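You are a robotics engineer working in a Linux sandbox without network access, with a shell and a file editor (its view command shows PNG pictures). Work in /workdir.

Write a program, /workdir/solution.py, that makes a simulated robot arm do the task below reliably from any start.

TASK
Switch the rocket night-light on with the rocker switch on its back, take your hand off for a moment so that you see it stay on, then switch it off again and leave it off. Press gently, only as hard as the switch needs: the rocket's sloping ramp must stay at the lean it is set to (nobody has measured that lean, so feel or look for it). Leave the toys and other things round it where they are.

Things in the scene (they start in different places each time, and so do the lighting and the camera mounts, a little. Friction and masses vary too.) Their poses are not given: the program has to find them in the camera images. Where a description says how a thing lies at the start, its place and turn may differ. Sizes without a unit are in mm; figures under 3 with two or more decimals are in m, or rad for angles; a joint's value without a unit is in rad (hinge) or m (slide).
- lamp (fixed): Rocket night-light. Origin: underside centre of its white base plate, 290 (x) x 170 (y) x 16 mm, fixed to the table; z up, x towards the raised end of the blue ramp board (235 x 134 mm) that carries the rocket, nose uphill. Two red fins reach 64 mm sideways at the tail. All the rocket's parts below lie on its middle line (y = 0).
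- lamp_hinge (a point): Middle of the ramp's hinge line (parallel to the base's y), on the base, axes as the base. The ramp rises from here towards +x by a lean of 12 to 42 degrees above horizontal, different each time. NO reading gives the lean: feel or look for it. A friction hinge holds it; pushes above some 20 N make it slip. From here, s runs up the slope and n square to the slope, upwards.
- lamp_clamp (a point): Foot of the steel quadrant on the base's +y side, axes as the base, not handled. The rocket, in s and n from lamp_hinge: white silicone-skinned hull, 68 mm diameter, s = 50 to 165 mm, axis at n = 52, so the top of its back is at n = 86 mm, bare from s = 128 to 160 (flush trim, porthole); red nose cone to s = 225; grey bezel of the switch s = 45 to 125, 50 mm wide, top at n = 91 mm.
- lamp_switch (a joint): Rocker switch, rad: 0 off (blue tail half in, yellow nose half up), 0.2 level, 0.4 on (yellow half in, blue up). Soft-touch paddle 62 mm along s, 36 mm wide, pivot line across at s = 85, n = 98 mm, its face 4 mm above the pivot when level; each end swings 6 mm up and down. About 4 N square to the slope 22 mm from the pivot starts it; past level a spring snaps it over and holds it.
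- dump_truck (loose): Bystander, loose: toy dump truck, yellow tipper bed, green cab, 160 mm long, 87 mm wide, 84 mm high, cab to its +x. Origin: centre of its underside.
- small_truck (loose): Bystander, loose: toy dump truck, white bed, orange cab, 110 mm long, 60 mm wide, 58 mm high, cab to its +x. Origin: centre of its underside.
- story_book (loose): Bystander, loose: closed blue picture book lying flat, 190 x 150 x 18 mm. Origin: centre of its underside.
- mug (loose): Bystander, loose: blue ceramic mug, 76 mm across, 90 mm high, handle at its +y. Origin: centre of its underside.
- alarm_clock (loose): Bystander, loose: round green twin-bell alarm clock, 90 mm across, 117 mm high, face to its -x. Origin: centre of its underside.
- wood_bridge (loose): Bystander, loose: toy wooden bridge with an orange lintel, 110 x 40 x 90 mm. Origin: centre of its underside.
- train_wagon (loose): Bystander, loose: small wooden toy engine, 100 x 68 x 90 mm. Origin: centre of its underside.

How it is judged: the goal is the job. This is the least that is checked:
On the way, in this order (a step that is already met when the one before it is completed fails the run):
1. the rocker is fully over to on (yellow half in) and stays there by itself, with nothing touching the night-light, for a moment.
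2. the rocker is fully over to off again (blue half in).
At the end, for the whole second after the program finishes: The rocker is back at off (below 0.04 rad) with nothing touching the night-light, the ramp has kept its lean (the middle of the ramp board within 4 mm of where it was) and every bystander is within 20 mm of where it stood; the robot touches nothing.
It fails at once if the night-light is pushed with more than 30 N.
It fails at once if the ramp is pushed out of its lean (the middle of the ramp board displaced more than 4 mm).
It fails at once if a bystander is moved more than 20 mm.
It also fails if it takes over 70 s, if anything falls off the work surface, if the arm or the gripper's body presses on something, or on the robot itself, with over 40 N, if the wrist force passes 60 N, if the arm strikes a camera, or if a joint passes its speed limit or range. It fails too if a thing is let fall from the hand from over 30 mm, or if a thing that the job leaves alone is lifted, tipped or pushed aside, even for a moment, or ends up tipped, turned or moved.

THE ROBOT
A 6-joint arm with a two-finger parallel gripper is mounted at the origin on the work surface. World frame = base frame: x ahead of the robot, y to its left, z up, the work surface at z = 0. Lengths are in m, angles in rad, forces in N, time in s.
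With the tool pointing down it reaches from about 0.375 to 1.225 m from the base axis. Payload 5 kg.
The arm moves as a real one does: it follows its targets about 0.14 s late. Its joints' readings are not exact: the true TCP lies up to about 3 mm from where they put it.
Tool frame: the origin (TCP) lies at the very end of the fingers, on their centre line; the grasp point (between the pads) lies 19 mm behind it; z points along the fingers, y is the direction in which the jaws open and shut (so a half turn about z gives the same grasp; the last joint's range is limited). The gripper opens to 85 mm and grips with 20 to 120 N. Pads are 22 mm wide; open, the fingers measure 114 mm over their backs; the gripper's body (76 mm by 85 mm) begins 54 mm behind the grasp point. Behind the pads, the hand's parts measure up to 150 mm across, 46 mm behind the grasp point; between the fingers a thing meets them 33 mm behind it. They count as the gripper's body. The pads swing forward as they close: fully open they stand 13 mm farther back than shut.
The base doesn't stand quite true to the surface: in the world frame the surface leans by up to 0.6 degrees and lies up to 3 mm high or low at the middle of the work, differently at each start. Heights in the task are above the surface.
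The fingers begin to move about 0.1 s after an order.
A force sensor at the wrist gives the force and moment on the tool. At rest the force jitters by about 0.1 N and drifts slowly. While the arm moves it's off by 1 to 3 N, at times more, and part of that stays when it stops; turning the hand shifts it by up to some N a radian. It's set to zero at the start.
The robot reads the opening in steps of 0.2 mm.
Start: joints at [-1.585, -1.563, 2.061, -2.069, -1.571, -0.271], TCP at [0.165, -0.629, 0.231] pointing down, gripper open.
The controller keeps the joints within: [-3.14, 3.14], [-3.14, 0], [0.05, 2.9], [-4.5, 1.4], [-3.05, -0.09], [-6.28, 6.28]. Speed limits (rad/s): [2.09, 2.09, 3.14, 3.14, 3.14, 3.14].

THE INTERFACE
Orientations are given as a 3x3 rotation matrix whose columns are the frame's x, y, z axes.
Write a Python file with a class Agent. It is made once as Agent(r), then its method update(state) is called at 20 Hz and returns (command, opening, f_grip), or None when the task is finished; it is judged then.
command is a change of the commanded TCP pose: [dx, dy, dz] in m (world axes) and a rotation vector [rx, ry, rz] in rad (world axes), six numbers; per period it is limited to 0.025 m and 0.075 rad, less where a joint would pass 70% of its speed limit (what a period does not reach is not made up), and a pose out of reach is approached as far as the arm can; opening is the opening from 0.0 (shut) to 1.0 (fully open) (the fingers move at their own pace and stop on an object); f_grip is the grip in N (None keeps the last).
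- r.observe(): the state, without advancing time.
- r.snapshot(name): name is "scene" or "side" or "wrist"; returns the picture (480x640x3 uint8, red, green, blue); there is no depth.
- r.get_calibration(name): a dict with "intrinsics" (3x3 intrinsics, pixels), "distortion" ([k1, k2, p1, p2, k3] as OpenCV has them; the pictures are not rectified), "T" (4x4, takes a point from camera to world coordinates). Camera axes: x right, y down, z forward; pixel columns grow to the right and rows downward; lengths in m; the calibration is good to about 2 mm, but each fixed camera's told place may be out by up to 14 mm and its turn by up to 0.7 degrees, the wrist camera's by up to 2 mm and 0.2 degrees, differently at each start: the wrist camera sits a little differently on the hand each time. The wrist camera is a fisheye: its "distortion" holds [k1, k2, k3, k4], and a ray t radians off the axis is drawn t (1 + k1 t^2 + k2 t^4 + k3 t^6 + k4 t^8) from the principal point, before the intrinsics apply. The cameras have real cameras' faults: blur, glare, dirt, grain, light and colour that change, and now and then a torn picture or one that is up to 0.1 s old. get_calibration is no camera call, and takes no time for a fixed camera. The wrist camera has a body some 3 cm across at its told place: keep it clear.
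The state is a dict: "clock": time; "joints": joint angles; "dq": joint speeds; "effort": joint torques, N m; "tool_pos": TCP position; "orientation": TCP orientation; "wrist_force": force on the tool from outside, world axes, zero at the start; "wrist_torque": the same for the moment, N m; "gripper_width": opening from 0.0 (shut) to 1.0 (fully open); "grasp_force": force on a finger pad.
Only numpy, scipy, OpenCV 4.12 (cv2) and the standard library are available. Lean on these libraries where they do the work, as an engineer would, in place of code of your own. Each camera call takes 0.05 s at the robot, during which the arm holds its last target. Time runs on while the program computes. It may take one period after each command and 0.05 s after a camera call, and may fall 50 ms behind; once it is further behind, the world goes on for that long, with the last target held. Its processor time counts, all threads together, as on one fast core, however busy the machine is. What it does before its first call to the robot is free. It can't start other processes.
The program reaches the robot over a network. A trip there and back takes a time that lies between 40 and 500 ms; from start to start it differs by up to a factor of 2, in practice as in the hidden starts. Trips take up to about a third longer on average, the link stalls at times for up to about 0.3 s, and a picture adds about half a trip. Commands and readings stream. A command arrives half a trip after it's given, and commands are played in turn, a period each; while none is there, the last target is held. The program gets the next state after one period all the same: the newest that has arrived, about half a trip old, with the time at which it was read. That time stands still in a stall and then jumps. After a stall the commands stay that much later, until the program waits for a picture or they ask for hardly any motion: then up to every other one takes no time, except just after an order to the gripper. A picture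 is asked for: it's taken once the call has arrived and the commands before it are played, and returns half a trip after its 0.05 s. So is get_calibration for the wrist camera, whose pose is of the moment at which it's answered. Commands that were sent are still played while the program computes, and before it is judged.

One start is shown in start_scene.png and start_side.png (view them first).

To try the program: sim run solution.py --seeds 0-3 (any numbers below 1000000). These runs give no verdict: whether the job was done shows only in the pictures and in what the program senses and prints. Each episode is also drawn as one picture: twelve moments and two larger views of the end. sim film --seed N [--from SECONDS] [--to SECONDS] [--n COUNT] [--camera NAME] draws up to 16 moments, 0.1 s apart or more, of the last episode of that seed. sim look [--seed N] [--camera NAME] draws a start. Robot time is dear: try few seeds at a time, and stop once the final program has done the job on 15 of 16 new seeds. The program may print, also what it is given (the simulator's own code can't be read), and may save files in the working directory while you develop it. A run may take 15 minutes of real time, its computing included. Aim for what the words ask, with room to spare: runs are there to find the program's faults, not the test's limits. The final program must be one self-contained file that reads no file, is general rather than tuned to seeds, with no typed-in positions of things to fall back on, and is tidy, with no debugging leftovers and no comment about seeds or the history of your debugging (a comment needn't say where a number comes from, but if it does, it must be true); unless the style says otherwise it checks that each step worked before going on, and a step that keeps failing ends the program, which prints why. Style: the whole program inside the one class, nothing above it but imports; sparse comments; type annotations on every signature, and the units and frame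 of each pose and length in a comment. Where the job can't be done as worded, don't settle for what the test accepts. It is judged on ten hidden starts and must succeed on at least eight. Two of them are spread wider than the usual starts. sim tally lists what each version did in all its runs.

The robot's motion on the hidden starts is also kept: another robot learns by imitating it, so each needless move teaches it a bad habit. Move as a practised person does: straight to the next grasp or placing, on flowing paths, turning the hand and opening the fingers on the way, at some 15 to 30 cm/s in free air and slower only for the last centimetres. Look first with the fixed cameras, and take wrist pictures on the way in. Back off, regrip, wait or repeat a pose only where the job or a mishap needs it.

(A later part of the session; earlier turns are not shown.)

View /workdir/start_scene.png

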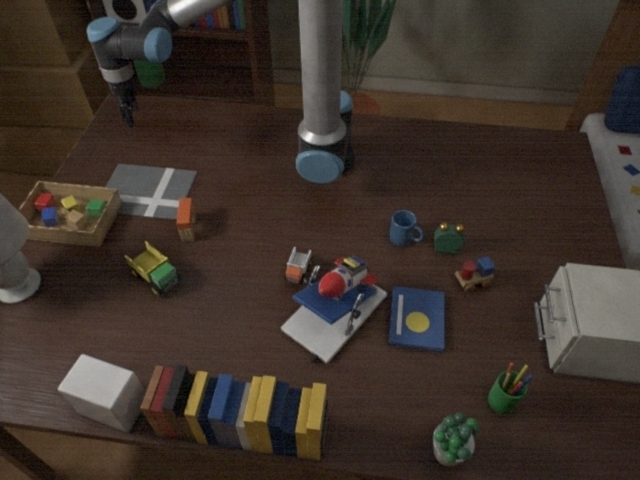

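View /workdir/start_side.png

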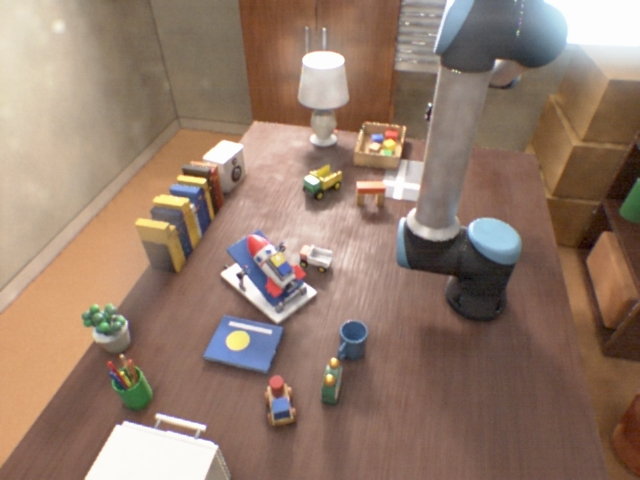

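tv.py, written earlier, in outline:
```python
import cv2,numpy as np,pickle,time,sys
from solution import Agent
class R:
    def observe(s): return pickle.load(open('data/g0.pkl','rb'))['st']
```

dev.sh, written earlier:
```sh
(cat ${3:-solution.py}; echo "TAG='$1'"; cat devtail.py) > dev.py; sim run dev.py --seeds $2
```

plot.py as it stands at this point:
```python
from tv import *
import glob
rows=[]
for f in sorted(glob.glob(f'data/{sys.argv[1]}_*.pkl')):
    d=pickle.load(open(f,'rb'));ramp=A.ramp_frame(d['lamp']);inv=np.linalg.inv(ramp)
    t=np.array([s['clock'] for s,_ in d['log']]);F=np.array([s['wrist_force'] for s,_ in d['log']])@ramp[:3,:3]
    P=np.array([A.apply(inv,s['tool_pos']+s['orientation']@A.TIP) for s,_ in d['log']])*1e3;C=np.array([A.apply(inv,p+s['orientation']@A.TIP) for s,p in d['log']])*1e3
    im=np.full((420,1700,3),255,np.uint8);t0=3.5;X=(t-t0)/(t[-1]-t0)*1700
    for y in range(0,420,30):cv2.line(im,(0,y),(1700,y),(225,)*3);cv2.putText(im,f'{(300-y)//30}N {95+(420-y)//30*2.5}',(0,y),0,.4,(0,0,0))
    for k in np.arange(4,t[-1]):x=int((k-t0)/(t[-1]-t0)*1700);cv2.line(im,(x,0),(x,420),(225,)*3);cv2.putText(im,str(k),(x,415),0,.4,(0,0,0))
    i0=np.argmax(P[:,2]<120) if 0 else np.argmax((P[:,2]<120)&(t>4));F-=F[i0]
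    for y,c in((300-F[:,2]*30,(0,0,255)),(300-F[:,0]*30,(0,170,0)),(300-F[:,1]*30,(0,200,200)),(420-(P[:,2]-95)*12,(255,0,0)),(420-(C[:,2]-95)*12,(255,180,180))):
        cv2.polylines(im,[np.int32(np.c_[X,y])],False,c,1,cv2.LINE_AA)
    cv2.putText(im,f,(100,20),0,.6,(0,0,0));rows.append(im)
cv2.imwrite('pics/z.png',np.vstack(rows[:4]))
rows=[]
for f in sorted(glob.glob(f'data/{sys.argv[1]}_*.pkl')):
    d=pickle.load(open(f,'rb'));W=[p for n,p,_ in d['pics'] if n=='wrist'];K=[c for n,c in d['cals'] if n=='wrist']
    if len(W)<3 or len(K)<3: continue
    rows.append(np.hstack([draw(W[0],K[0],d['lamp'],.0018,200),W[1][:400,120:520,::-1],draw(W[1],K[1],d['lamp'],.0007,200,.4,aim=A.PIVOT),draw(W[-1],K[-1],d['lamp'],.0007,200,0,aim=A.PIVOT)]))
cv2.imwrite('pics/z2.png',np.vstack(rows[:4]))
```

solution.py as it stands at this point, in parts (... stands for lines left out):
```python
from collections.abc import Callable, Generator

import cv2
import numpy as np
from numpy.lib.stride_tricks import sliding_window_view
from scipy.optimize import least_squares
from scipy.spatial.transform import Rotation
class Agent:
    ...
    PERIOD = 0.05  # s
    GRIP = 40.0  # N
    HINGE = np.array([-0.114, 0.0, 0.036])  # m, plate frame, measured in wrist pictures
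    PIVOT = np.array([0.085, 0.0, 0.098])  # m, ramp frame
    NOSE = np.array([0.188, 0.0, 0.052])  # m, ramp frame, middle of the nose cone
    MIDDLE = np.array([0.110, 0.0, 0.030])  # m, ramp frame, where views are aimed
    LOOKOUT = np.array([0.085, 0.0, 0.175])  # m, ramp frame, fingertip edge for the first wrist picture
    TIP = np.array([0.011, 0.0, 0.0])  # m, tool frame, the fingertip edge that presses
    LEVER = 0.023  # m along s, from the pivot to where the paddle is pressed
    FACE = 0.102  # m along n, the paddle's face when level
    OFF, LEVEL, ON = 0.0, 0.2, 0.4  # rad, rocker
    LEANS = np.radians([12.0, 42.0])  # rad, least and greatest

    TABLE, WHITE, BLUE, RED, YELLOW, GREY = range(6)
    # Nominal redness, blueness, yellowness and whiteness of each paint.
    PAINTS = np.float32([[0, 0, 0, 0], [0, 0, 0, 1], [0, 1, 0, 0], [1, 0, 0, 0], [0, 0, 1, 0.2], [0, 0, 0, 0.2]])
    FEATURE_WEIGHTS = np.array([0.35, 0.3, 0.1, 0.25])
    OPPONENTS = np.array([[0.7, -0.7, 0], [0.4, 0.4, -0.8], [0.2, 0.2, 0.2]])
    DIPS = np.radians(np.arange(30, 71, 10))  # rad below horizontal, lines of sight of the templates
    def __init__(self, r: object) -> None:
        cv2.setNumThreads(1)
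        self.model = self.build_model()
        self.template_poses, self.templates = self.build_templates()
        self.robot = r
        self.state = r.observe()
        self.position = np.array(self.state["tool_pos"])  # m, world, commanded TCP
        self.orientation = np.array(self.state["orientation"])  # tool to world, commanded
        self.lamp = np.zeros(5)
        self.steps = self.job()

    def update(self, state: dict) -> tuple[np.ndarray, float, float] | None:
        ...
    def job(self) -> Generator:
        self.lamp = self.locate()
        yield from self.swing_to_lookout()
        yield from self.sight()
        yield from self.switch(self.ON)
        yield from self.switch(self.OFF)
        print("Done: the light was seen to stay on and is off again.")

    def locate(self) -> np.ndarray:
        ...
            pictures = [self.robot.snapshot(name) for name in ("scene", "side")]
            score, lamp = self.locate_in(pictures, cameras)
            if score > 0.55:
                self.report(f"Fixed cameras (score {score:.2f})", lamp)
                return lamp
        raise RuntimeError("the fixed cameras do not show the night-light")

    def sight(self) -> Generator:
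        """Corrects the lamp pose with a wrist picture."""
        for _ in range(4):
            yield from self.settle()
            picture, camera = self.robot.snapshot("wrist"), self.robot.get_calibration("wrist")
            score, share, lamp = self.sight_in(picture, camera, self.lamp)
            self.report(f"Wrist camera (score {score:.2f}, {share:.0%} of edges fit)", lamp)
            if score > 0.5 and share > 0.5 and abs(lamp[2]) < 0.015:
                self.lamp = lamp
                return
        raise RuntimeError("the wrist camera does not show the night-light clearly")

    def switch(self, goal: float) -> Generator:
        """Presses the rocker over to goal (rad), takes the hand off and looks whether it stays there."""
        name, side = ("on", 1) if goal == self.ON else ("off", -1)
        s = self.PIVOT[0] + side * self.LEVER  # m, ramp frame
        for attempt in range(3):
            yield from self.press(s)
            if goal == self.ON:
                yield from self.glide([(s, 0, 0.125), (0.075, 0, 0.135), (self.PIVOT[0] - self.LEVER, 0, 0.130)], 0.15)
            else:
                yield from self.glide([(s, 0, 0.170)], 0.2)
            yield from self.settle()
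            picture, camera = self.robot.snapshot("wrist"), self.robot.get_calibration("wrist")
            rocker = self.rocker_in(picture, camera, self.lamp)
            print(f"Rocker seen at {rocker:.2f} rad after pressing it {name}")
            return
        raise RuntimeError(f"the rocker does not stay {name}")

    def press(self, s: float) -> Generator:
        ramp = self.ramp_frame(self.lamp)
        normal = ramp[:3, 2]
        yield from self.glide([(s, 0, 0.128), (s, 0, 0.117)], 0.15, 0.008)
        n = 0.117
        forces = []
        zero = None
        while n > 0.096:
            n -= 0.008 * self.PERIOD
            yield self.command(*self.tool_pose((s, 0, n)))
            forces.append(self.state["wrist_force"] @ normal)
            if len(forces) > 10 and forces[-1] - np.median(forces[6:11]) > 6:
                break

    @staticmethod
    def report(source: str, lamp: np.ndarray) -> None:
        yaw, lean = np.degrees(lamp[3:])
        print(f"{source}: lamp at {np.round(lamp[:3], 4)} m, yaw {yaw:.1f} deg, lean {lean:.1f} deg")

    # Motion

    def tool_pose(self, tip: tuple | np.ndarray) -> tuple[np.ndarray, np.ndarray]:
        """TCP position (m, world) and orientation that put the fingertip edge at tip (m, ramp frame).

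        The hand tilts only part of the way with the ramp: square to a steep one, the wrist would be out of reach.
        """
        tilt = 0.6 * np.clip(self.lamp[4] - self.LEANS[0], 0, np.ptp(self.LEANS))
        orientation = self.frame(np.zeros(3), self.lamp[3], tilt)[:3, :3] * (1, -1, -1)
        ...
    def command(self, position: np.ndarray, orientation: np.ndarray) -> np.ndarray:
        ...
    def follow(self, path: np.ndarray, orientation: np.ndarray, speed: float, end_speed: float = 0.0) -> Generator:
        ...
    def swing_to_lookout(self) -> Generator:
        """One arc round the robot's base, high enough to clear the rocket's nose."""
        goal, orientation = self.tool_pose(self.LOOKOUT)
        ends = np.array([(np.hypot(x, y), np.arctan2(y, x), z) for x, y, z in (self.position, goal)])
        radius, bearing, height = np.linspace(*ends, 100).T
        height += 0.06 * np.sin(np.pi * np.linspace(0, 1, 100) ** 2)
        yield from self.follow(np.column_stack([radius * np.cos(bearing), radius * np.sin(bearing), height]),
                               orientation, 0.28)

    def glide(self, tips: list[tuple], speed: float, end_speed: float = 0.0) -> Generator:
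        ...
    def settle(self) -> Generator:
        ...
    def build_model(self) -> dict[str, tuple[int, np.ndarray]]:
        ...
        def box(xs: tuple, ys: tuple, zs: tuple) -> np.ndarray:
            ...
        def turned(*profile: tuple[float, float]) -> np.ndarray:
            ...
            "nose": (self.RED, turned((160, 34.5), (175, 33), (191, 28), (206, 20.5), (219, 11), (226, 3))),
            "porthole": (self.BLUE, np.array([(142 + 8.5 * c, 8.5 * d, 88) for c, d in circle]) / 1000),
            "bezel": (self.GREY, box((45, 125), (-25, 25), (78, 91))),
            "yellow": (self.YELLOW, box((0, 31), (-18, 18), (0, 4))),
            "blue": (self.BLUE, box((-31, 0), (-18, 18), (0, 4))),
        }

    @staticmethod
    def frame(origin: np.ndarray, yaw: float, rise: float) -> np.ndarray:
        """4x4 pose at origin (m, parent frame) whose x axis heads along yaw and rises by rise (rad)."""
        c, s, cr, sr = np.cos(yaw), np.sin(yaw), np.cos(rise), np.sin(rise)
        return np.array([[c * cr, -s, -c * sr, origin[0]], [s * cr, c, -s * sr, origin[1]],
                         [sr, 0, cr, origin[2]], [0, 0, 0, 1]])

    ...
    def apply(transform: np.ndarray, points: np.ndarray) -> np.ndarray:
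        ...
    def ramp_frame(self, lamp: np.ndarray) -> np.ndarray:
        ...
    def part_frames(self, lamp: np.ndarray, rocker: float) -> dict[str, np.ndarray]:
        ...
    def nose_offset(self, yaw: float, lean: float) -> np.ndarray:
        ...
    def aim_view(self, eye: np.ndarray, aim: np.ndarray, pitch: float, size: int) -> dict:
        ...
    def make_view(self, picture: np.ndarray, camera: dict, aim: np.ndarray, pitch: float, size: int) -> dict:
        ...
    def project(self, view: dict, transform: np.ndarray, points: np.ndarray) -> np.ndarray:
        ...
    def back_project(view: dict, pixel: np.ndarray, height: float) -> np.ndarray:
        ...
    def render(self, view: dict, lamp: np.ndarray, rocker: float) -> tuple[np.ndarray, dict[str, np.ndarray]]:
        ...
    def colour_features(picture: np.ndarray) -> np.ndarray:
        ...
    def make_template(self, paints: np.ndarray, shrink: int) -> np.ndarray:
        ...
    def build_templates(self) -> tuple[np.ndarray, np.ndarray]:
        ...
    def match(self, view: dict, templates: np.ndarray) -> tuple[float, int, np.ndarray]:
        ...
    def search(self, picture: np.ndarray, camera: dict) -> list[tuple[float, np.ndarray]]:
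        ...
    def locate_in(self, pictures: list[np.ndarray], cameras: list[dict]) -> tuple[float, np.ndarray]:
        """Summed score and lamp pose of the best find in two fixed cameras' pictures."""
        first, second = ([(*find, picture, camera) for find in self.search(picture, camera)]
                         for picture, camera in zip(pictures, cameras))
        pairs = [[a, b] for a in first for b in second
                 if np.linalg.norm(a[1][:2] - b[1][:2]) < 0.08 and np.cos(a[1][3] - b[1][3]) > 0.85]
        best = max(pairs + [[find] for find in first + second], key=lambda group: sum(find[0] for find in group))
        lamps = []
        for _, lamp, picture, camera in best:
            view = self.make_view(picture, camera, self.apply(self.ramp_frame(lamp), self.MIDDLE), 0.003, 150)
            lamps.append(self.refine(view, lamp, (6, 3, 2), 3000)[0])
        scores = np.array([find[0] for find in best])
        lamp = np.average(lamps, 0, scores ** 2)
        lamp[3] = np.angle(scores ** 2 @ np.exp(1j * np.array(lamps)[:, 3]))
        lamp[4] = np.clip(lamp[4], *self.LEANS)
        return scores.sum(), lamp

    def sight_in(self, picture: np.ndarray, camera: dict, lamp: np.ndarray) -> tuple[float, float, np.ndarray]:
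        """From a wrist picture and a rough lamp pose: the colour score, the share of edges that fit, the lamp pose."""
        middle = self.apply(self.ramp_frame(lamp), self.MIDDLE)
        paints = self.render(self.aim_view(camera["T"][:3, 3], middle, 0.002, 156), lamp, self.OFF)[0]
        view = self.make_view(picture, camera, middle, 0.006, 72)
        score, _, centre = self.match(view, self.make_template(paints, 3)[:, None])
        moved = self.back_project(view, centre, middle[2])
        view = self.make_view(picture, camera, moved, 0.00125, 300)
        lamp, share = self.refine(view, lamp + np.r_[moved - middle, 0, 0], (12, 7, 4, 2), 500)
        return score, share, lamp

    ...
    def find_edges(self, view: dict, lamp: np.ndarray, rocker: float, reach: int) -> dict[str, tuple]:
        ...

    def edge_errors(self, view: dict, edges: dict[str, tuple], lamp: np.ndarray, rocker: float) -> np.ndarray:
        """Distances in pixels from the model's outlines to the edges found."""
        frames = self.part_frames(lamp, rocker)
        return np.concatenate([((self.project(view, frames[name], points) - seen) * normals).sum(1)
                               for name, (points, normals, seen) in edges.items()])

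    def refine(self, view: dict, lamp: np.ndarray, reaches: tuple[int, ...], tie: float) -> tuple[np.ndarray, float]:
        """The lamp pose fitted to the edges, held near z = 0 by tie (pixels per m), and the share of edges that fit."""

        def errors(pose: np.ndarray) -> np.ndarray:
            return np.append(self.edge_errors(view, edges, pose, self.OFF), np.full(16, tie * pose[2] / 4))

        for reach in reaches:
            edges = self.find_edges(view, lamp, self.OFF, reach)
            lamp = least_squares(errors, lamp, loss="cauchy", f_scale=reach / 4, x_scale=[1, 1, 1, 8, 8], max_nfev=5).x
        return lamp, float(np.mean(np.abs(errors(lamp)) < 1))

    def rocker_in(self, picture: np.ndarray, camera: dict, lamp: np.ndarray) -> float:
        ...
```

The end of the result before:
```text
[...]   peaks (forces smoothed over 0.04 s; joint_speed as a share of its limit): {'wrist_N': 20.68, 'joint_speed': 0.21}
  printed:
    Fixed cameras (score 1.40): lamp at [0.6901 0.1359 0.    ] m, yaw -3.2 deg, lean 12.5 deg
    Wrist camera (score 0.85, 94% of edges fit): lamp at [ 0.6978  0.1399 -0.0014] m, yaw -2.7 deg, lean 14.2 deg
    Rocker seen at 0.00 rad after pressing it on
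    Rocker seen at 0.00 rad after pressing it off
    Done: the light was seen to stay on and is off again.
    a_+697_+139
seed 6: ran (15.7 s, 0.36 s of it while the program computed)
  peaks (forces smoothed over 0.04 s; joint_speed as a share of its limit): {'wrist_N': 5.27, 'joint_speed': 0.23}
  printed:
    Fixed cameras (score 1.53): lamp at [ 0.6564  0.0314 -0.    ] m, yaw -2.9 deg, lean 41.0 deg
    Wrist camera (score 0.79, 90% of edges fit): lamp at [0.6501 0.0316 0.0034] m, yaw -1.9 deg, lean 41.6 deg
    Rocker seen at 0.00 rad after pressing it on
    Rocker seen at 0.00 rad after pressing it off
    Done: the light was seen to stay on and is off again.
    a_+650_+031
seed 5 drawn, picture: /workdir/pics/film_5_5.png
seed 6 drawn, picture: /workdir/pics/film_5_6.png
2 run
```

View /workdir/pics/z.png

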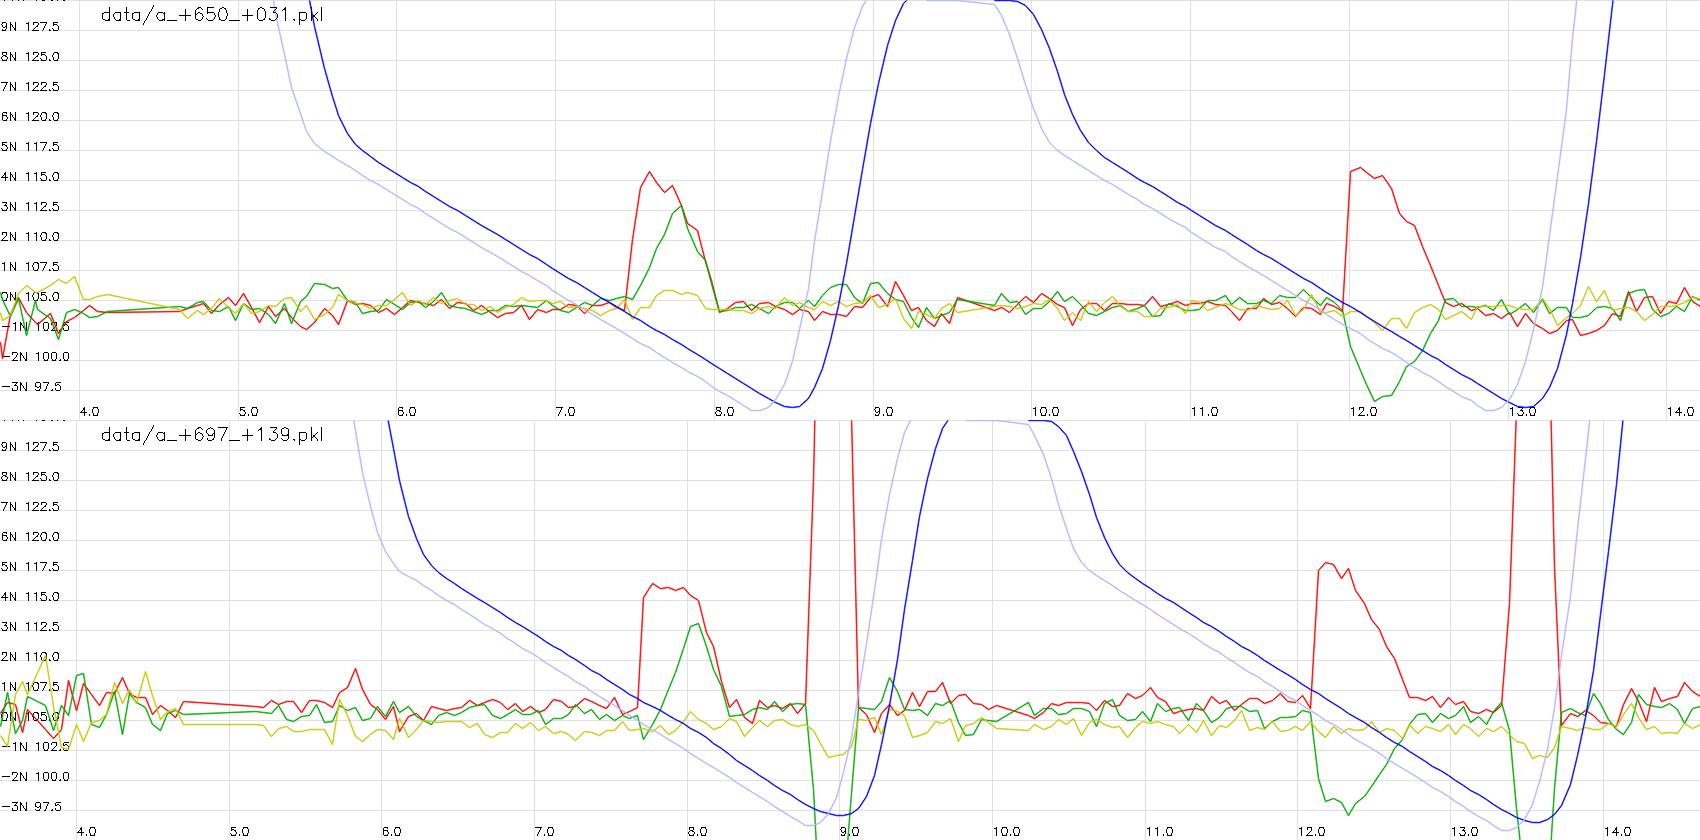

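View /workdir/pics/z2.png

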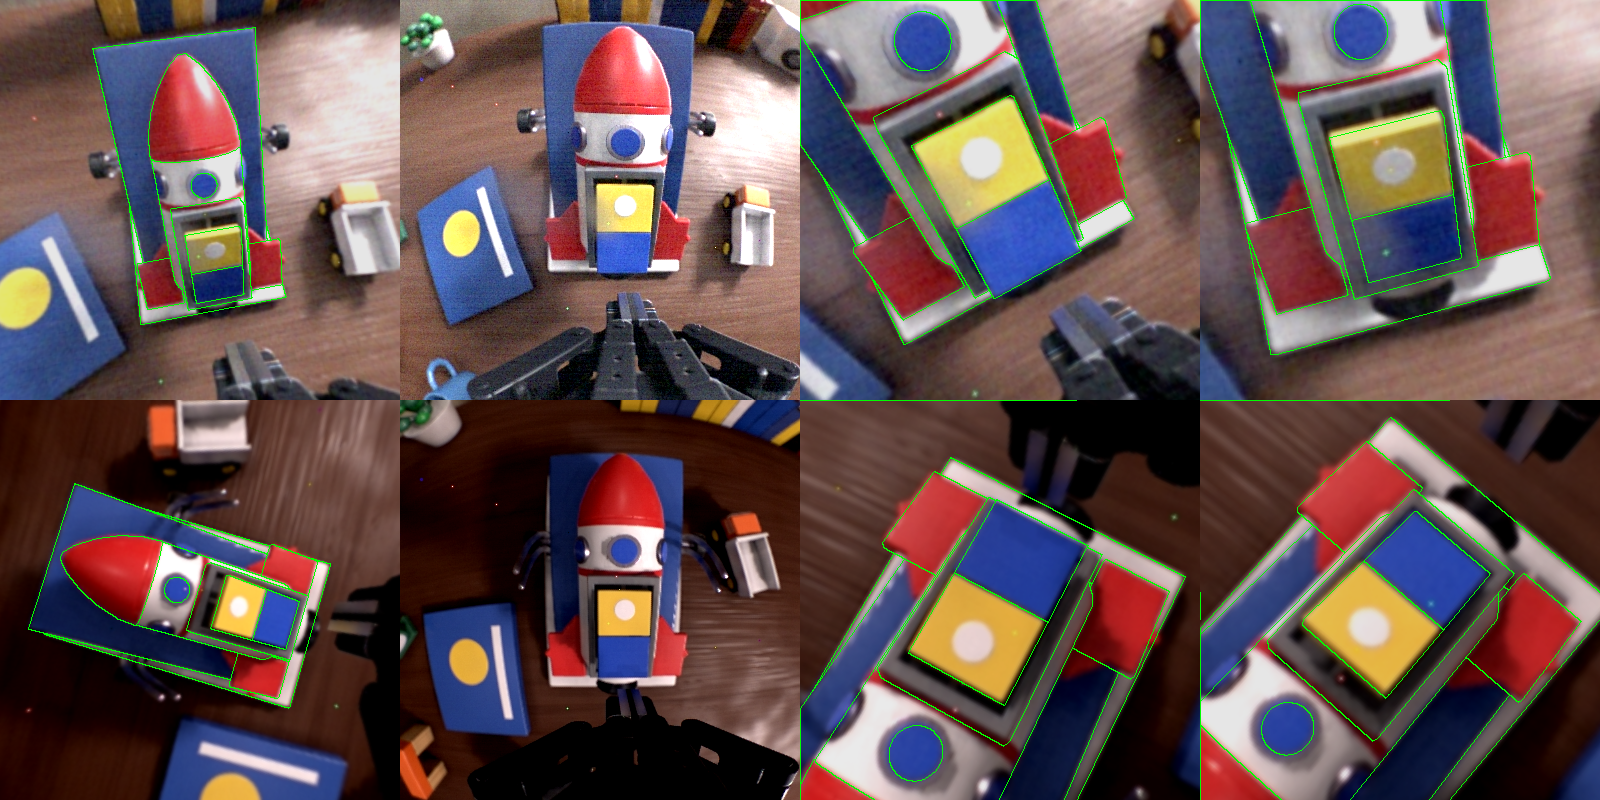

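```bash
cd /workdir; python3 - <<'E'
s=open('solution.py').read()
a=s.index('    def sight(self)');b=s.index('    @staticmethod\n    def report')
s=s[:a]+'''    def sight(self) -> Generator:
        """Corrects the lamp pose with a wrist picture, from a little farther off if that one is unclear."""
        for attempt in range(4):
            if attempt > 1:
                yield from self.glide([self.LOOKOUT + (0, 0, 0.025 * (attempt - 1))], 0.15)
            yield from self.settle()
            score, share, lamp = self.sight_in(*self.wrist_picture(), self.lamp)
            self.report(f"Wrist camera (score {score:.2f}, {share:.0%} of edges fit)", lamp)
            if score > 0.4 and share > 0.65 and abs(lamp[2]) < 0.015:
                self.lamp = lamp
                return
        raise RuntimeError("the wrist camera does not show the night-light clearly")

    def switch(self, goal: float, way_out: list[tuple]) -> Generator:
        """Presses the rocker over to goal (rad), leaves by way_out (m, ramp frame) and looks whether it stays."""
        name, s = ("on", self.YELLOW_S) if goal == self.ON else ("off", self.BLUE_S)
        for _ in range(3):
            snapped = yield from self.press(s)
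            yield from self.glide(way_out, 0.2)
            yield from self.settle()
            seen = self.read_rocker()
            if seen == goal or (seen is None and snapped):
                print(f"The light is {name}" + (", by feel alone" if seen is None else ""))
                return
            if seen is None:
                raise RuntimeError(f"could neither feel nor see the rocker go {name}")
        raise RuntimeError(f"the rocker does not stay {name}")

    def press(self, s: float) -> Generator:
        """Presses square to the slope at s (m, ramp frame), just past level; returns whether the snap was felt.

        The end stop is stiff and the readings come late, so the depth is set from where the paddle is first felt.
        """
        ramp = self.ramp_frame(self.lamp)
        n = self.paddle_n + self.doubt + 0.003  # m, ramp frame, commanded height of the fingertip edge
        yield from self.glide([(s, 0, n + 0.015), (s, 0, n)], 0.2, self.CREEP)
        free_forces = [self.state["wrist_force"] @ normal] if (normal := ramp[:3, 2]).any() else []
        return False

    def read_rocker(self) -> float | None:
        """ON or OFF as the wrist camera shows it, None if the pictures are unclear."""
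        for _ in range(3):
            rocker, share = self.rocker_in(*self.wrist_picture(), self.lamp)
            print(f"Rocker seen at {rocker:.2f} rad ({share:.0%} of edges fit)")
            if share > 0.55 and 0.1 < abs(rocker - self.LEVEL) < 0.35:
                return self.ON if rocker > self.LEVEL else self.OFF
        return None

    def wrist_picture(self) -> tuple[np.ndarray, dict]:
        return self.robot.snapshot("wrist"), self.robot.get_calibration("wrist")

'''+s[b:]
a=s.index('        ramp = self.ramp_frame(self.lamp)\n        n = self.paddle_n');b=s.index('    def read_rocker')
s=s[:a]+'''        origin, normal = self.ramp_frame(self.lamp)[:3, [3, 2]].T  # m, world
        # n, tip_n and free_n: m, ramp frame; the fingertip edge as commanded, as read, and as last read unloaded.
        highest, lowest = self.paddle_n + self.doubt, self.paddle_n - self.doubt
        n = free_n = highest + 0.003
        yield from self.glide([(s, 0, n + 0.015), (s, 0, n)], 0.2, self.CREEP)
        unloaded = [self.state["wrist_force"] @ normal]
        peak, touched, snapped = 0.0, False, False
        for _ in range(round(4.0 / self.PERIOD)):
            tip_n = (self.state["tool_pos"] + self.state["orientation"] @ self.TIP - origin) @ normal
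            force = self.state["wrist_force"] @ normal - np.median(unloaded[-10:])
            peak = max(peak, force)
            if force > 2.0:
                touched = True
            elif touched and force < 1.2:
                snapped = touched = free_n - tip_n > 0.0025
            if not touched:
                free_n = min(tip_n, highest)
                unloaded.append(self.state["wrist_force"] @ normal)
            floor = free_n - self.STROKE if touched else max(free_n - 0.8 * self.STROKE, lowest - 0.002)
            if force > self.FORCE_LIMIT or (snapped and n <= floor) or (not touched and tip_n < lowest - 0.0015):
                break
            n = min(n, max(n - self.CREEP * self.PERIOD, floor))
            yield self.command(*self.tool_pose((s, 0, n)))
        print(f"Pressed with up to {peak:.1f} N: " + (f"snapped, touch at n = {free_n:.4f} m" if snapped else "no snap"))
        if snapped:
            self.paddle_n, self.doubt = free_n, 0.003
        elif not touched:
            self.paddle_n, self.doubt = self.paddle_n - 0.002, self.doubt + 0.002
        return snapped

'''+s[b:]
s=s.replace('''        yield from self.switch(self.ON)
        yield from self.switch(self.OFF)
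        print("Done: the light was seen to stay on and is off again.")
''','''        # The ways out (m, ramp frame): over to above the blue half, then straight up off the slope.
        yield from self.switch(self.ON, [(self.YELLOW_S, 0, 0.135), (self.BLUE_S, 0, 0.145), (self.BLUE_S, 0, 0.132)])
        yield from self.switch(self.OFF, [(self.BLUE_S, 0, 0.160)])
''')
s=s.replace('''    LEVER = 0.023  # m along s, from the pivot to where the paddle is pressed
    FACE = 0.102  # m along n, the paddle's face when level
''','''    YELLOW_S, BLUE_S = 0.108, 0.062  # m, ramp frame, where each half is pressed
    RAISED_N = 0.1067  # m, ramp frame, the face of the raised half there
    STROKE = 0.0067  # m along -n from first touch; level comes after 0.0047, the end stop after 0.0093
    CREEP = 0.010  # m/s
    FORCE_LIMIT = 9.0  # N
''')
s=s.replace('''        self.lamp = np.zeros(5)
''','''        self.lamp = np.zeros(5)  # lamp pose
        self.paddle_n, self.doubt = self.RAISED_N, 0.005  # m, ramp frame, where the touch is expected, plus or minus
''')
s=s.replace('import Callable, Generator','import Generator')
a=s.index('    def refine(')
s=s[:a]+'''    def refine(self, view: dict, lamp: np.ndarray, rocker: float, reaches: tuple[int, ...],
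               tie: float) -> tuple[np.ndarray, float, float]:
        """Lamp pose and rocker (rad) fitted to the edges, and the share of edges that fit.

        tie (pixels per m) holds the plate near z = 0.
        """

        def errors(guess: np.ndarray) -> np.ndarray:
            ties = np.append(np.full(16, tie * guess[2] / 4), guess[5] - rocker)
            return np.append(self.edge_errors(view, edges, guess[:5], guess[5]), ties)

        fit = np.append(lamp, rocker)
        for reach in reaches:
            edges = self.find_edges(view, fit[:5], fit[5], reach)
            fit = least_squares(errors, fit, loss="cauchy", f_scale=reach / 4, x_scale=[1, 1, 1, 8, 8, 60],
                                max_nfev=5).x
        return fit[:5], fit[5], float(np.mean(np.abs(errors(fit)) < 1))

    def rocker_in(self, picture: np.ndarray, camera: dict, lamp: np.ndarray) -> tuple[float, float]:
        """The rocker's angle (rad) in a wrist picture, fitted from level, and the share of edges that fit."""
        view = self.make_view(picture, camera, self.apply(self.ramp_frame(lamp), self.MIDDLE), 0.00125, 300)
        return self.refine(view, lamp, self.LEVEL, (8, 5, 3, 2), 500)[1:]
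'''
s=s.replace('self.refine(view, lamp, (6, 3, 2), 3000)','self.refine(view, lamp, self.OFF, (6, 3, 2), 3000)')
s=s.replace('lamp, share = self.refine(view, lamp + np.r_[moved - middle, 0, 0], (12','lamp, _, share = self.refine(view, lamp + np.r_[moved - middle, 0, 0], self.OFF, (12')
open('solution.py','w').write(s)
E
cat > tr.py <<'E'
from tv import *
import glob
rng=np.random.default_rng(0)
def spoil(p,k):
    p=np.float32(p)
    if k==1:p=p*.3+rng.normal(0,6,p.shape)
    if k==2:p=p*2.2+30
    if k==3:p=cv2.GaussianBlur(p,(0,0),2)*[1.15,1,.8]+rng.normal(0,12,p.shape)
    if k==4:p[190:]=np.roll(p[190:],14,1)
    return np.uint8(np.clip(p,0,255))
for f in sorted(glob.glob(f'data/{sys.argv[1]}_*.pkl')):
    d=pickle.load(open(f,'rb'));W=[p for n,p,_ in d['pics'] if n=='wrist'];K=[c for n,c in d['cals'] if n=='wrist'];print(f)
    for k in range(5):
        sc,sh,l=A.sight_in(spoil(W[0],k),K[0],d['lamp']+rng.uniform(-1,1,5)*[.025,.025,0,.1,.1])
        e=A.apply(np.linalg.inv(A.ramp_frame(d['lamp']))@A.ramp_frame(l),A.PIVOT)-A.PIVOT
        print(' ',k,'%.2f %.2f'%(sc,sh),(e*1e3).round(1),[np.round(A.rocker_in(spoil(w,k),c,d['lamp']),2).tolist() for w,c in zip(W,K)])
E
OMP_NUM_THREADS=1 python3 tr.py a
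cat > ik.py <<'E'
from tv import *
from scipy.spatial.transform import Rotation as Ro
def fk(q):
    dd=[.1807,0,0,.17415,.11985,.11655+.1726];a=[0,-.6127,-.57155,0,0,0];al=[np.pi/2,0,0,np.pi/2,-np.pi/2,0];T=np.diag([-1.,-1,1,1]);J=[]
    for i in range(6):
        J.append(T);c,s=np.cos(q[i]),np.sin(q[i]);ca,sa=np.cos(al[i]),np.sin(al[i])
        T=T@np.array([[c,-s*ca,s*sa,a[i]*c],[s,c*ca,-c*sa,a[i]*s],[0,sa,ca,dd[i]],[0,0,0,1]])
    return T,np.array([np.r_[np.cross(t[:3,2],T[:3,3]-t[:3,3]),t[:3,2]] for t in J]).T
st=R().observe();off=fk(st['joints'])[0][:3,:3].T@st['orientation']
for x in(.5,.55,.8):
  for y in(-.2,0,.22):
    w=[]
    for yaw in(-80,-40,0,30,60):
      for lean in(12,42):
        A.position,A.orientation=st['tool_pos'].copy(),st['orientation'].copy();A.lamp=np.r_[x,y,0,np.radians([yaw,lean])];q=st['joints'].copy();Q=[q];cl=9;inv=np.linalg.inv(A.ramp_frame(A.lamp))
        for g in (A.swing_to_lookout(),A.glide([(.062,0,.1)],.1)):
          for c in g:
            for _ in range(3):
                T,J=fk(q);q=q+np.linalg.solve(J,np.r_[A.position-T[:3,3],Ro.from_matrix(A.orientation@(T[:3,:3]@off).T).as_rotvec()])
            Q.append(q);p=A.apply(inv,A.position);cl=min(cl,np.linalg.norm(p-[np.clip(p[0],.16,.22),0,.052])-.034)
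        Q=np.array(Q);w.append([(abs(np.diff(Q,axis=0))*20/[2.09,2.09,3.14,3.14,3.14,3.14]).max(),Q[:,2].max(),-Q[:,1].min(),-cl])
    print(x,y,np.max(w,0))
E
python3 ik.py
```

```text
data/a_+650_+031.pkl
  0 0.67 0.91 [-0.   0.  -0.1] [[0.04, 0.9], [0.42, 0.92], [0.04, 0.9]]
  1 0.77 0.90 [-0.1  0.  -0. ] [[0.14, 0.88], [0.41, 0.91], [0.1, 0.9]]
  2 0.57 0.73 [0.3 0.1 0.6] [[0.03, 0.73], [0.46, 0.79], [0.01, 0.7]]
  3 0.71 0.90 [ 0.4 -0.1  0.3] [[0.09, 0.92], [0.46, 0.92], [0.1, 0.89]]
  4 0.62 0.59 [  0.1 -12.   -1.5] [[0.05, 0.87], [0.42, 0.85], [0.07, 0.9]]
data/a_+697_+139.pkl
  0 0.72 0.93 [-0. -0.  0.] [[0.02, 0.95], [0.36, 0.93], [-0.01, 0.95]]
  1 0.81 0.92 [-0.1 -0.1 -0.2] [[-0.02, 0.93], [0.36, 0.9], [-0.01, 0.92]]
  2 0.67 0.84 [ 0.6 -0.2  1.4] [[0.06, 0.84], [0.29, 0.87], [0.05, 0.84]]
  3 0.73 0.92 [-0.  -0.   0.1] [[0.03, 0.9], [0.33, 0.9], [0.03, 0.91]]
  4 0.65 0.55 [ -0.7 -13.2  -1.4] [[0.02, 0.92], [0.36, 0.88], [-0.01, 0.93]]
0.5 -0.2 [ 0.286  2.704  2.329 -0.032]
0.5 0 [ 0.304  2.757  2.632 -0.031]
0.5 0.22 [ 0.293  2.705  2.407 -0.025]
0.55 -0.2 [ 0.273  2.636  2.188 -0.038]
0.55 0 [ 0.295  2.709  2.396 -0.024]
0.55 0.22 [ 0.28   2.645  2.226 -0.034]
0.8 -0.2 [ 0.222  2.264  1.685 -0.061]
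0.8 0 [ 0.225  2.326  1.736 -0.024]
0.8 0.22 [ 0.216  2.253  1.678 -0.006]
```

```bash
cd /workdir; python3 - <<'E'
s=open('solution.py').read()
s=s.replace('''        highest, lowest = self.paddle_n + self.doubt, self.paddle_n - self.doubt
''','''        lowest, highest = self.touch_range
''')
s=s.replace('''            self.paddle_n, self.doubt = free_n, 0.003
        elif not touched:
            self.paddle_n, self.doubt = self.paddle_n - 0.002, self.doubt + 0.002
''','''            self.touch_range = free_n - 0.003, free_n + 0.003
''')
s=s.replace('''        self.paddle_n, self.doubt = self.RAISED_N, 0.005  # m, ramp frame, where the touch is expected, plus or minus
''','''        self.touch_range = self.RAISED_N - 0.007, self.RAISED_N + 0.005  # m, ramp frame, n of the first touch
''')
s=s.replace('0.06 * np.sin(np.pi * np.linspace(0, 1, 100) ** 2)','0.07 * np.sin(np.pi * np.linspace(0, 1, 100) ** 3)')
open('solution.py','w').write(s)
E
export OMP_NUM_THREADS=1; python3 ik.py; bash dev.sh b 0-3; python3 plot.py b
```

View /workdir/pics/z.png

View /workdir/pics/z2.png

```text
0.5 -0.2 [ 0.291  2.704  2.329 -0.034]
0.5 0 [ 0.306  2.757  2.632 -0.043]
0.5 0.22 [ 0.292  2.705  2.407 -0.041]
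0.55 -0.2 [ 0.276  2.636  2.188 -0.043]
0.55 0 [ 0.297  2.709  2.396 -0.038]
0.55 0.22 [ 0.279  2.645  2.226 -0.049]
0.8 -0.2 [ 0.223  2.264  1.698 -0.072]
0.8 0 [ 0.226  2.326  1.752 -0.04 ]
0.8 0.22 [ 0.217  2.253  1.691 -0.026]
seed 0: ran (13.29 s, 0.3 s of it while the program computed)
  peaks (forces smoothed over 0.04 s; joint_speed as a share of its limit): {'wrist_N': 5.54, 'joint_speed': 0.22}
  printed:
    Fixed cameras (score 1.59): lamp at [ 0.6711 -0.0668 -0.    ] m, yaw -7.5 deg, lean 34.9 deg
    Wrist camera (score 0.72, 88% of edges fit): lamp at [ 0.6908 -0.0767  0.0039] m, yaw -6.1 deg, lean 36.7 deg
    Pressed with up to 4.5 N: snapped, touch at n = 0.1029 m
    Rocker seen at 0.44 rad (92% of edges fit)
    The light is on
    Pressed with up to 4.5 N: snapped, touch at n = 0.1038 m
    Rocker seen at 0.02 rad (85% of edges fit)
    The light is off
    b_+690_-076
seed 1: ran (12.72 s, 0.28 s of it while the program computed)
  peaks (forces smoothed over 0.04 s; joint_speed as a share of its limit): {'wrist_N': 5.28, 'joint_speed': 0.21}
  printed:
    Fixed cameras (score 1.43): lamp at [ 0.5901 -0.0312 -0.    ] m, yaw 7.1 deg, lean 27.8 deg
    Wrist camera (score 0.79, 93% of edges fit): lamp at [ 5.925e-01 -2.830e-02 -2.000e-04] m, yaw 8.5 deg, lean 29.5 deg
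    Pressed with up to 4.7 N: snapped, touch at n = 0.1049 m
    Rocker seen at 0.40 rad (92% of edges fit)
    The light is on
    Pressed with up to 4.6 N: snapped, touch at n = 0.1061 m
    Rocker seen at 0.03 rad (93% of edges fit)
    The light is off
    b_+592_-028
seed 2: ran (13.12 s, 0.33 s of it while the program computed)
  peaks (forces smoothed over 0.04 s; joint_speed as a share of its limit): {'wrist_N': 5.2, 'joint_speed': 0.25}
  printed:
    Fixed cameras (score 1.48): lamp at [ 0.5908 -0.1157 -0.    ] m, yaw -49.0 deg, lean 29.6 deg
    Wrist camera (score 0.78, 95% of edges fit): lamp at [ 0.5866 -0.1341 -0.0017] m, yaw -48.3 deg, lean 30.2 deg
    Pressed with up to 4.6 N: snapped, touch at n = 0.1045 m
    Rocker seen at 0.40 rad (92% of edges fit)
    The light is on
    Pressed with up to 4.8 N: snapped, touch at n = 0.1063 m
    Rocker seen at 0.04 rad (93% of edges fit)
    The light is off
    b_+586_-134
seed 3: ran (13.37 s, 0.35 s of it while the program computed)
  peaks (forces smoothed over 0.04 s; joint_speed as a share of its limit): {'wrist_N': 5.52, 'joint_speed': 0.21}
  printed:
    Fixed cameras (score 1.18): lamp at [ 0.6662  0.0217 -0.    ] m, yaw 27.3 deg, lean 14.2 deg
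    Wrist camera (score 0.84, 93% of edges fit): lamp at [ 0.6626  0.0277 -0.0021] m, yaw 27.5 deg, lean 16.0 deg
    Pressed with up to 4.5 N: snapped, touch at n = 0.1051 m
    Rocker seen at 0.36 rad (91% of edges fit)
    The light is on
    Pressed with up to 4.6 N: snapped, touch at n = 0.1064 m
    Rocker seen at -0.02 rad (91% of edges fit)
    The light is off
    b_+662_+027
seed 0 drawn, picture: /workdir/pics/film_9_0.png
seed 1 drawn, picture: /workdir/pics/film_9_1.png
seed 2 drawn, picture: /workdir/pics/film_9_2.png
seed 3 drawn, picture: /workdir/pics/film_9_3.png
4 run
```

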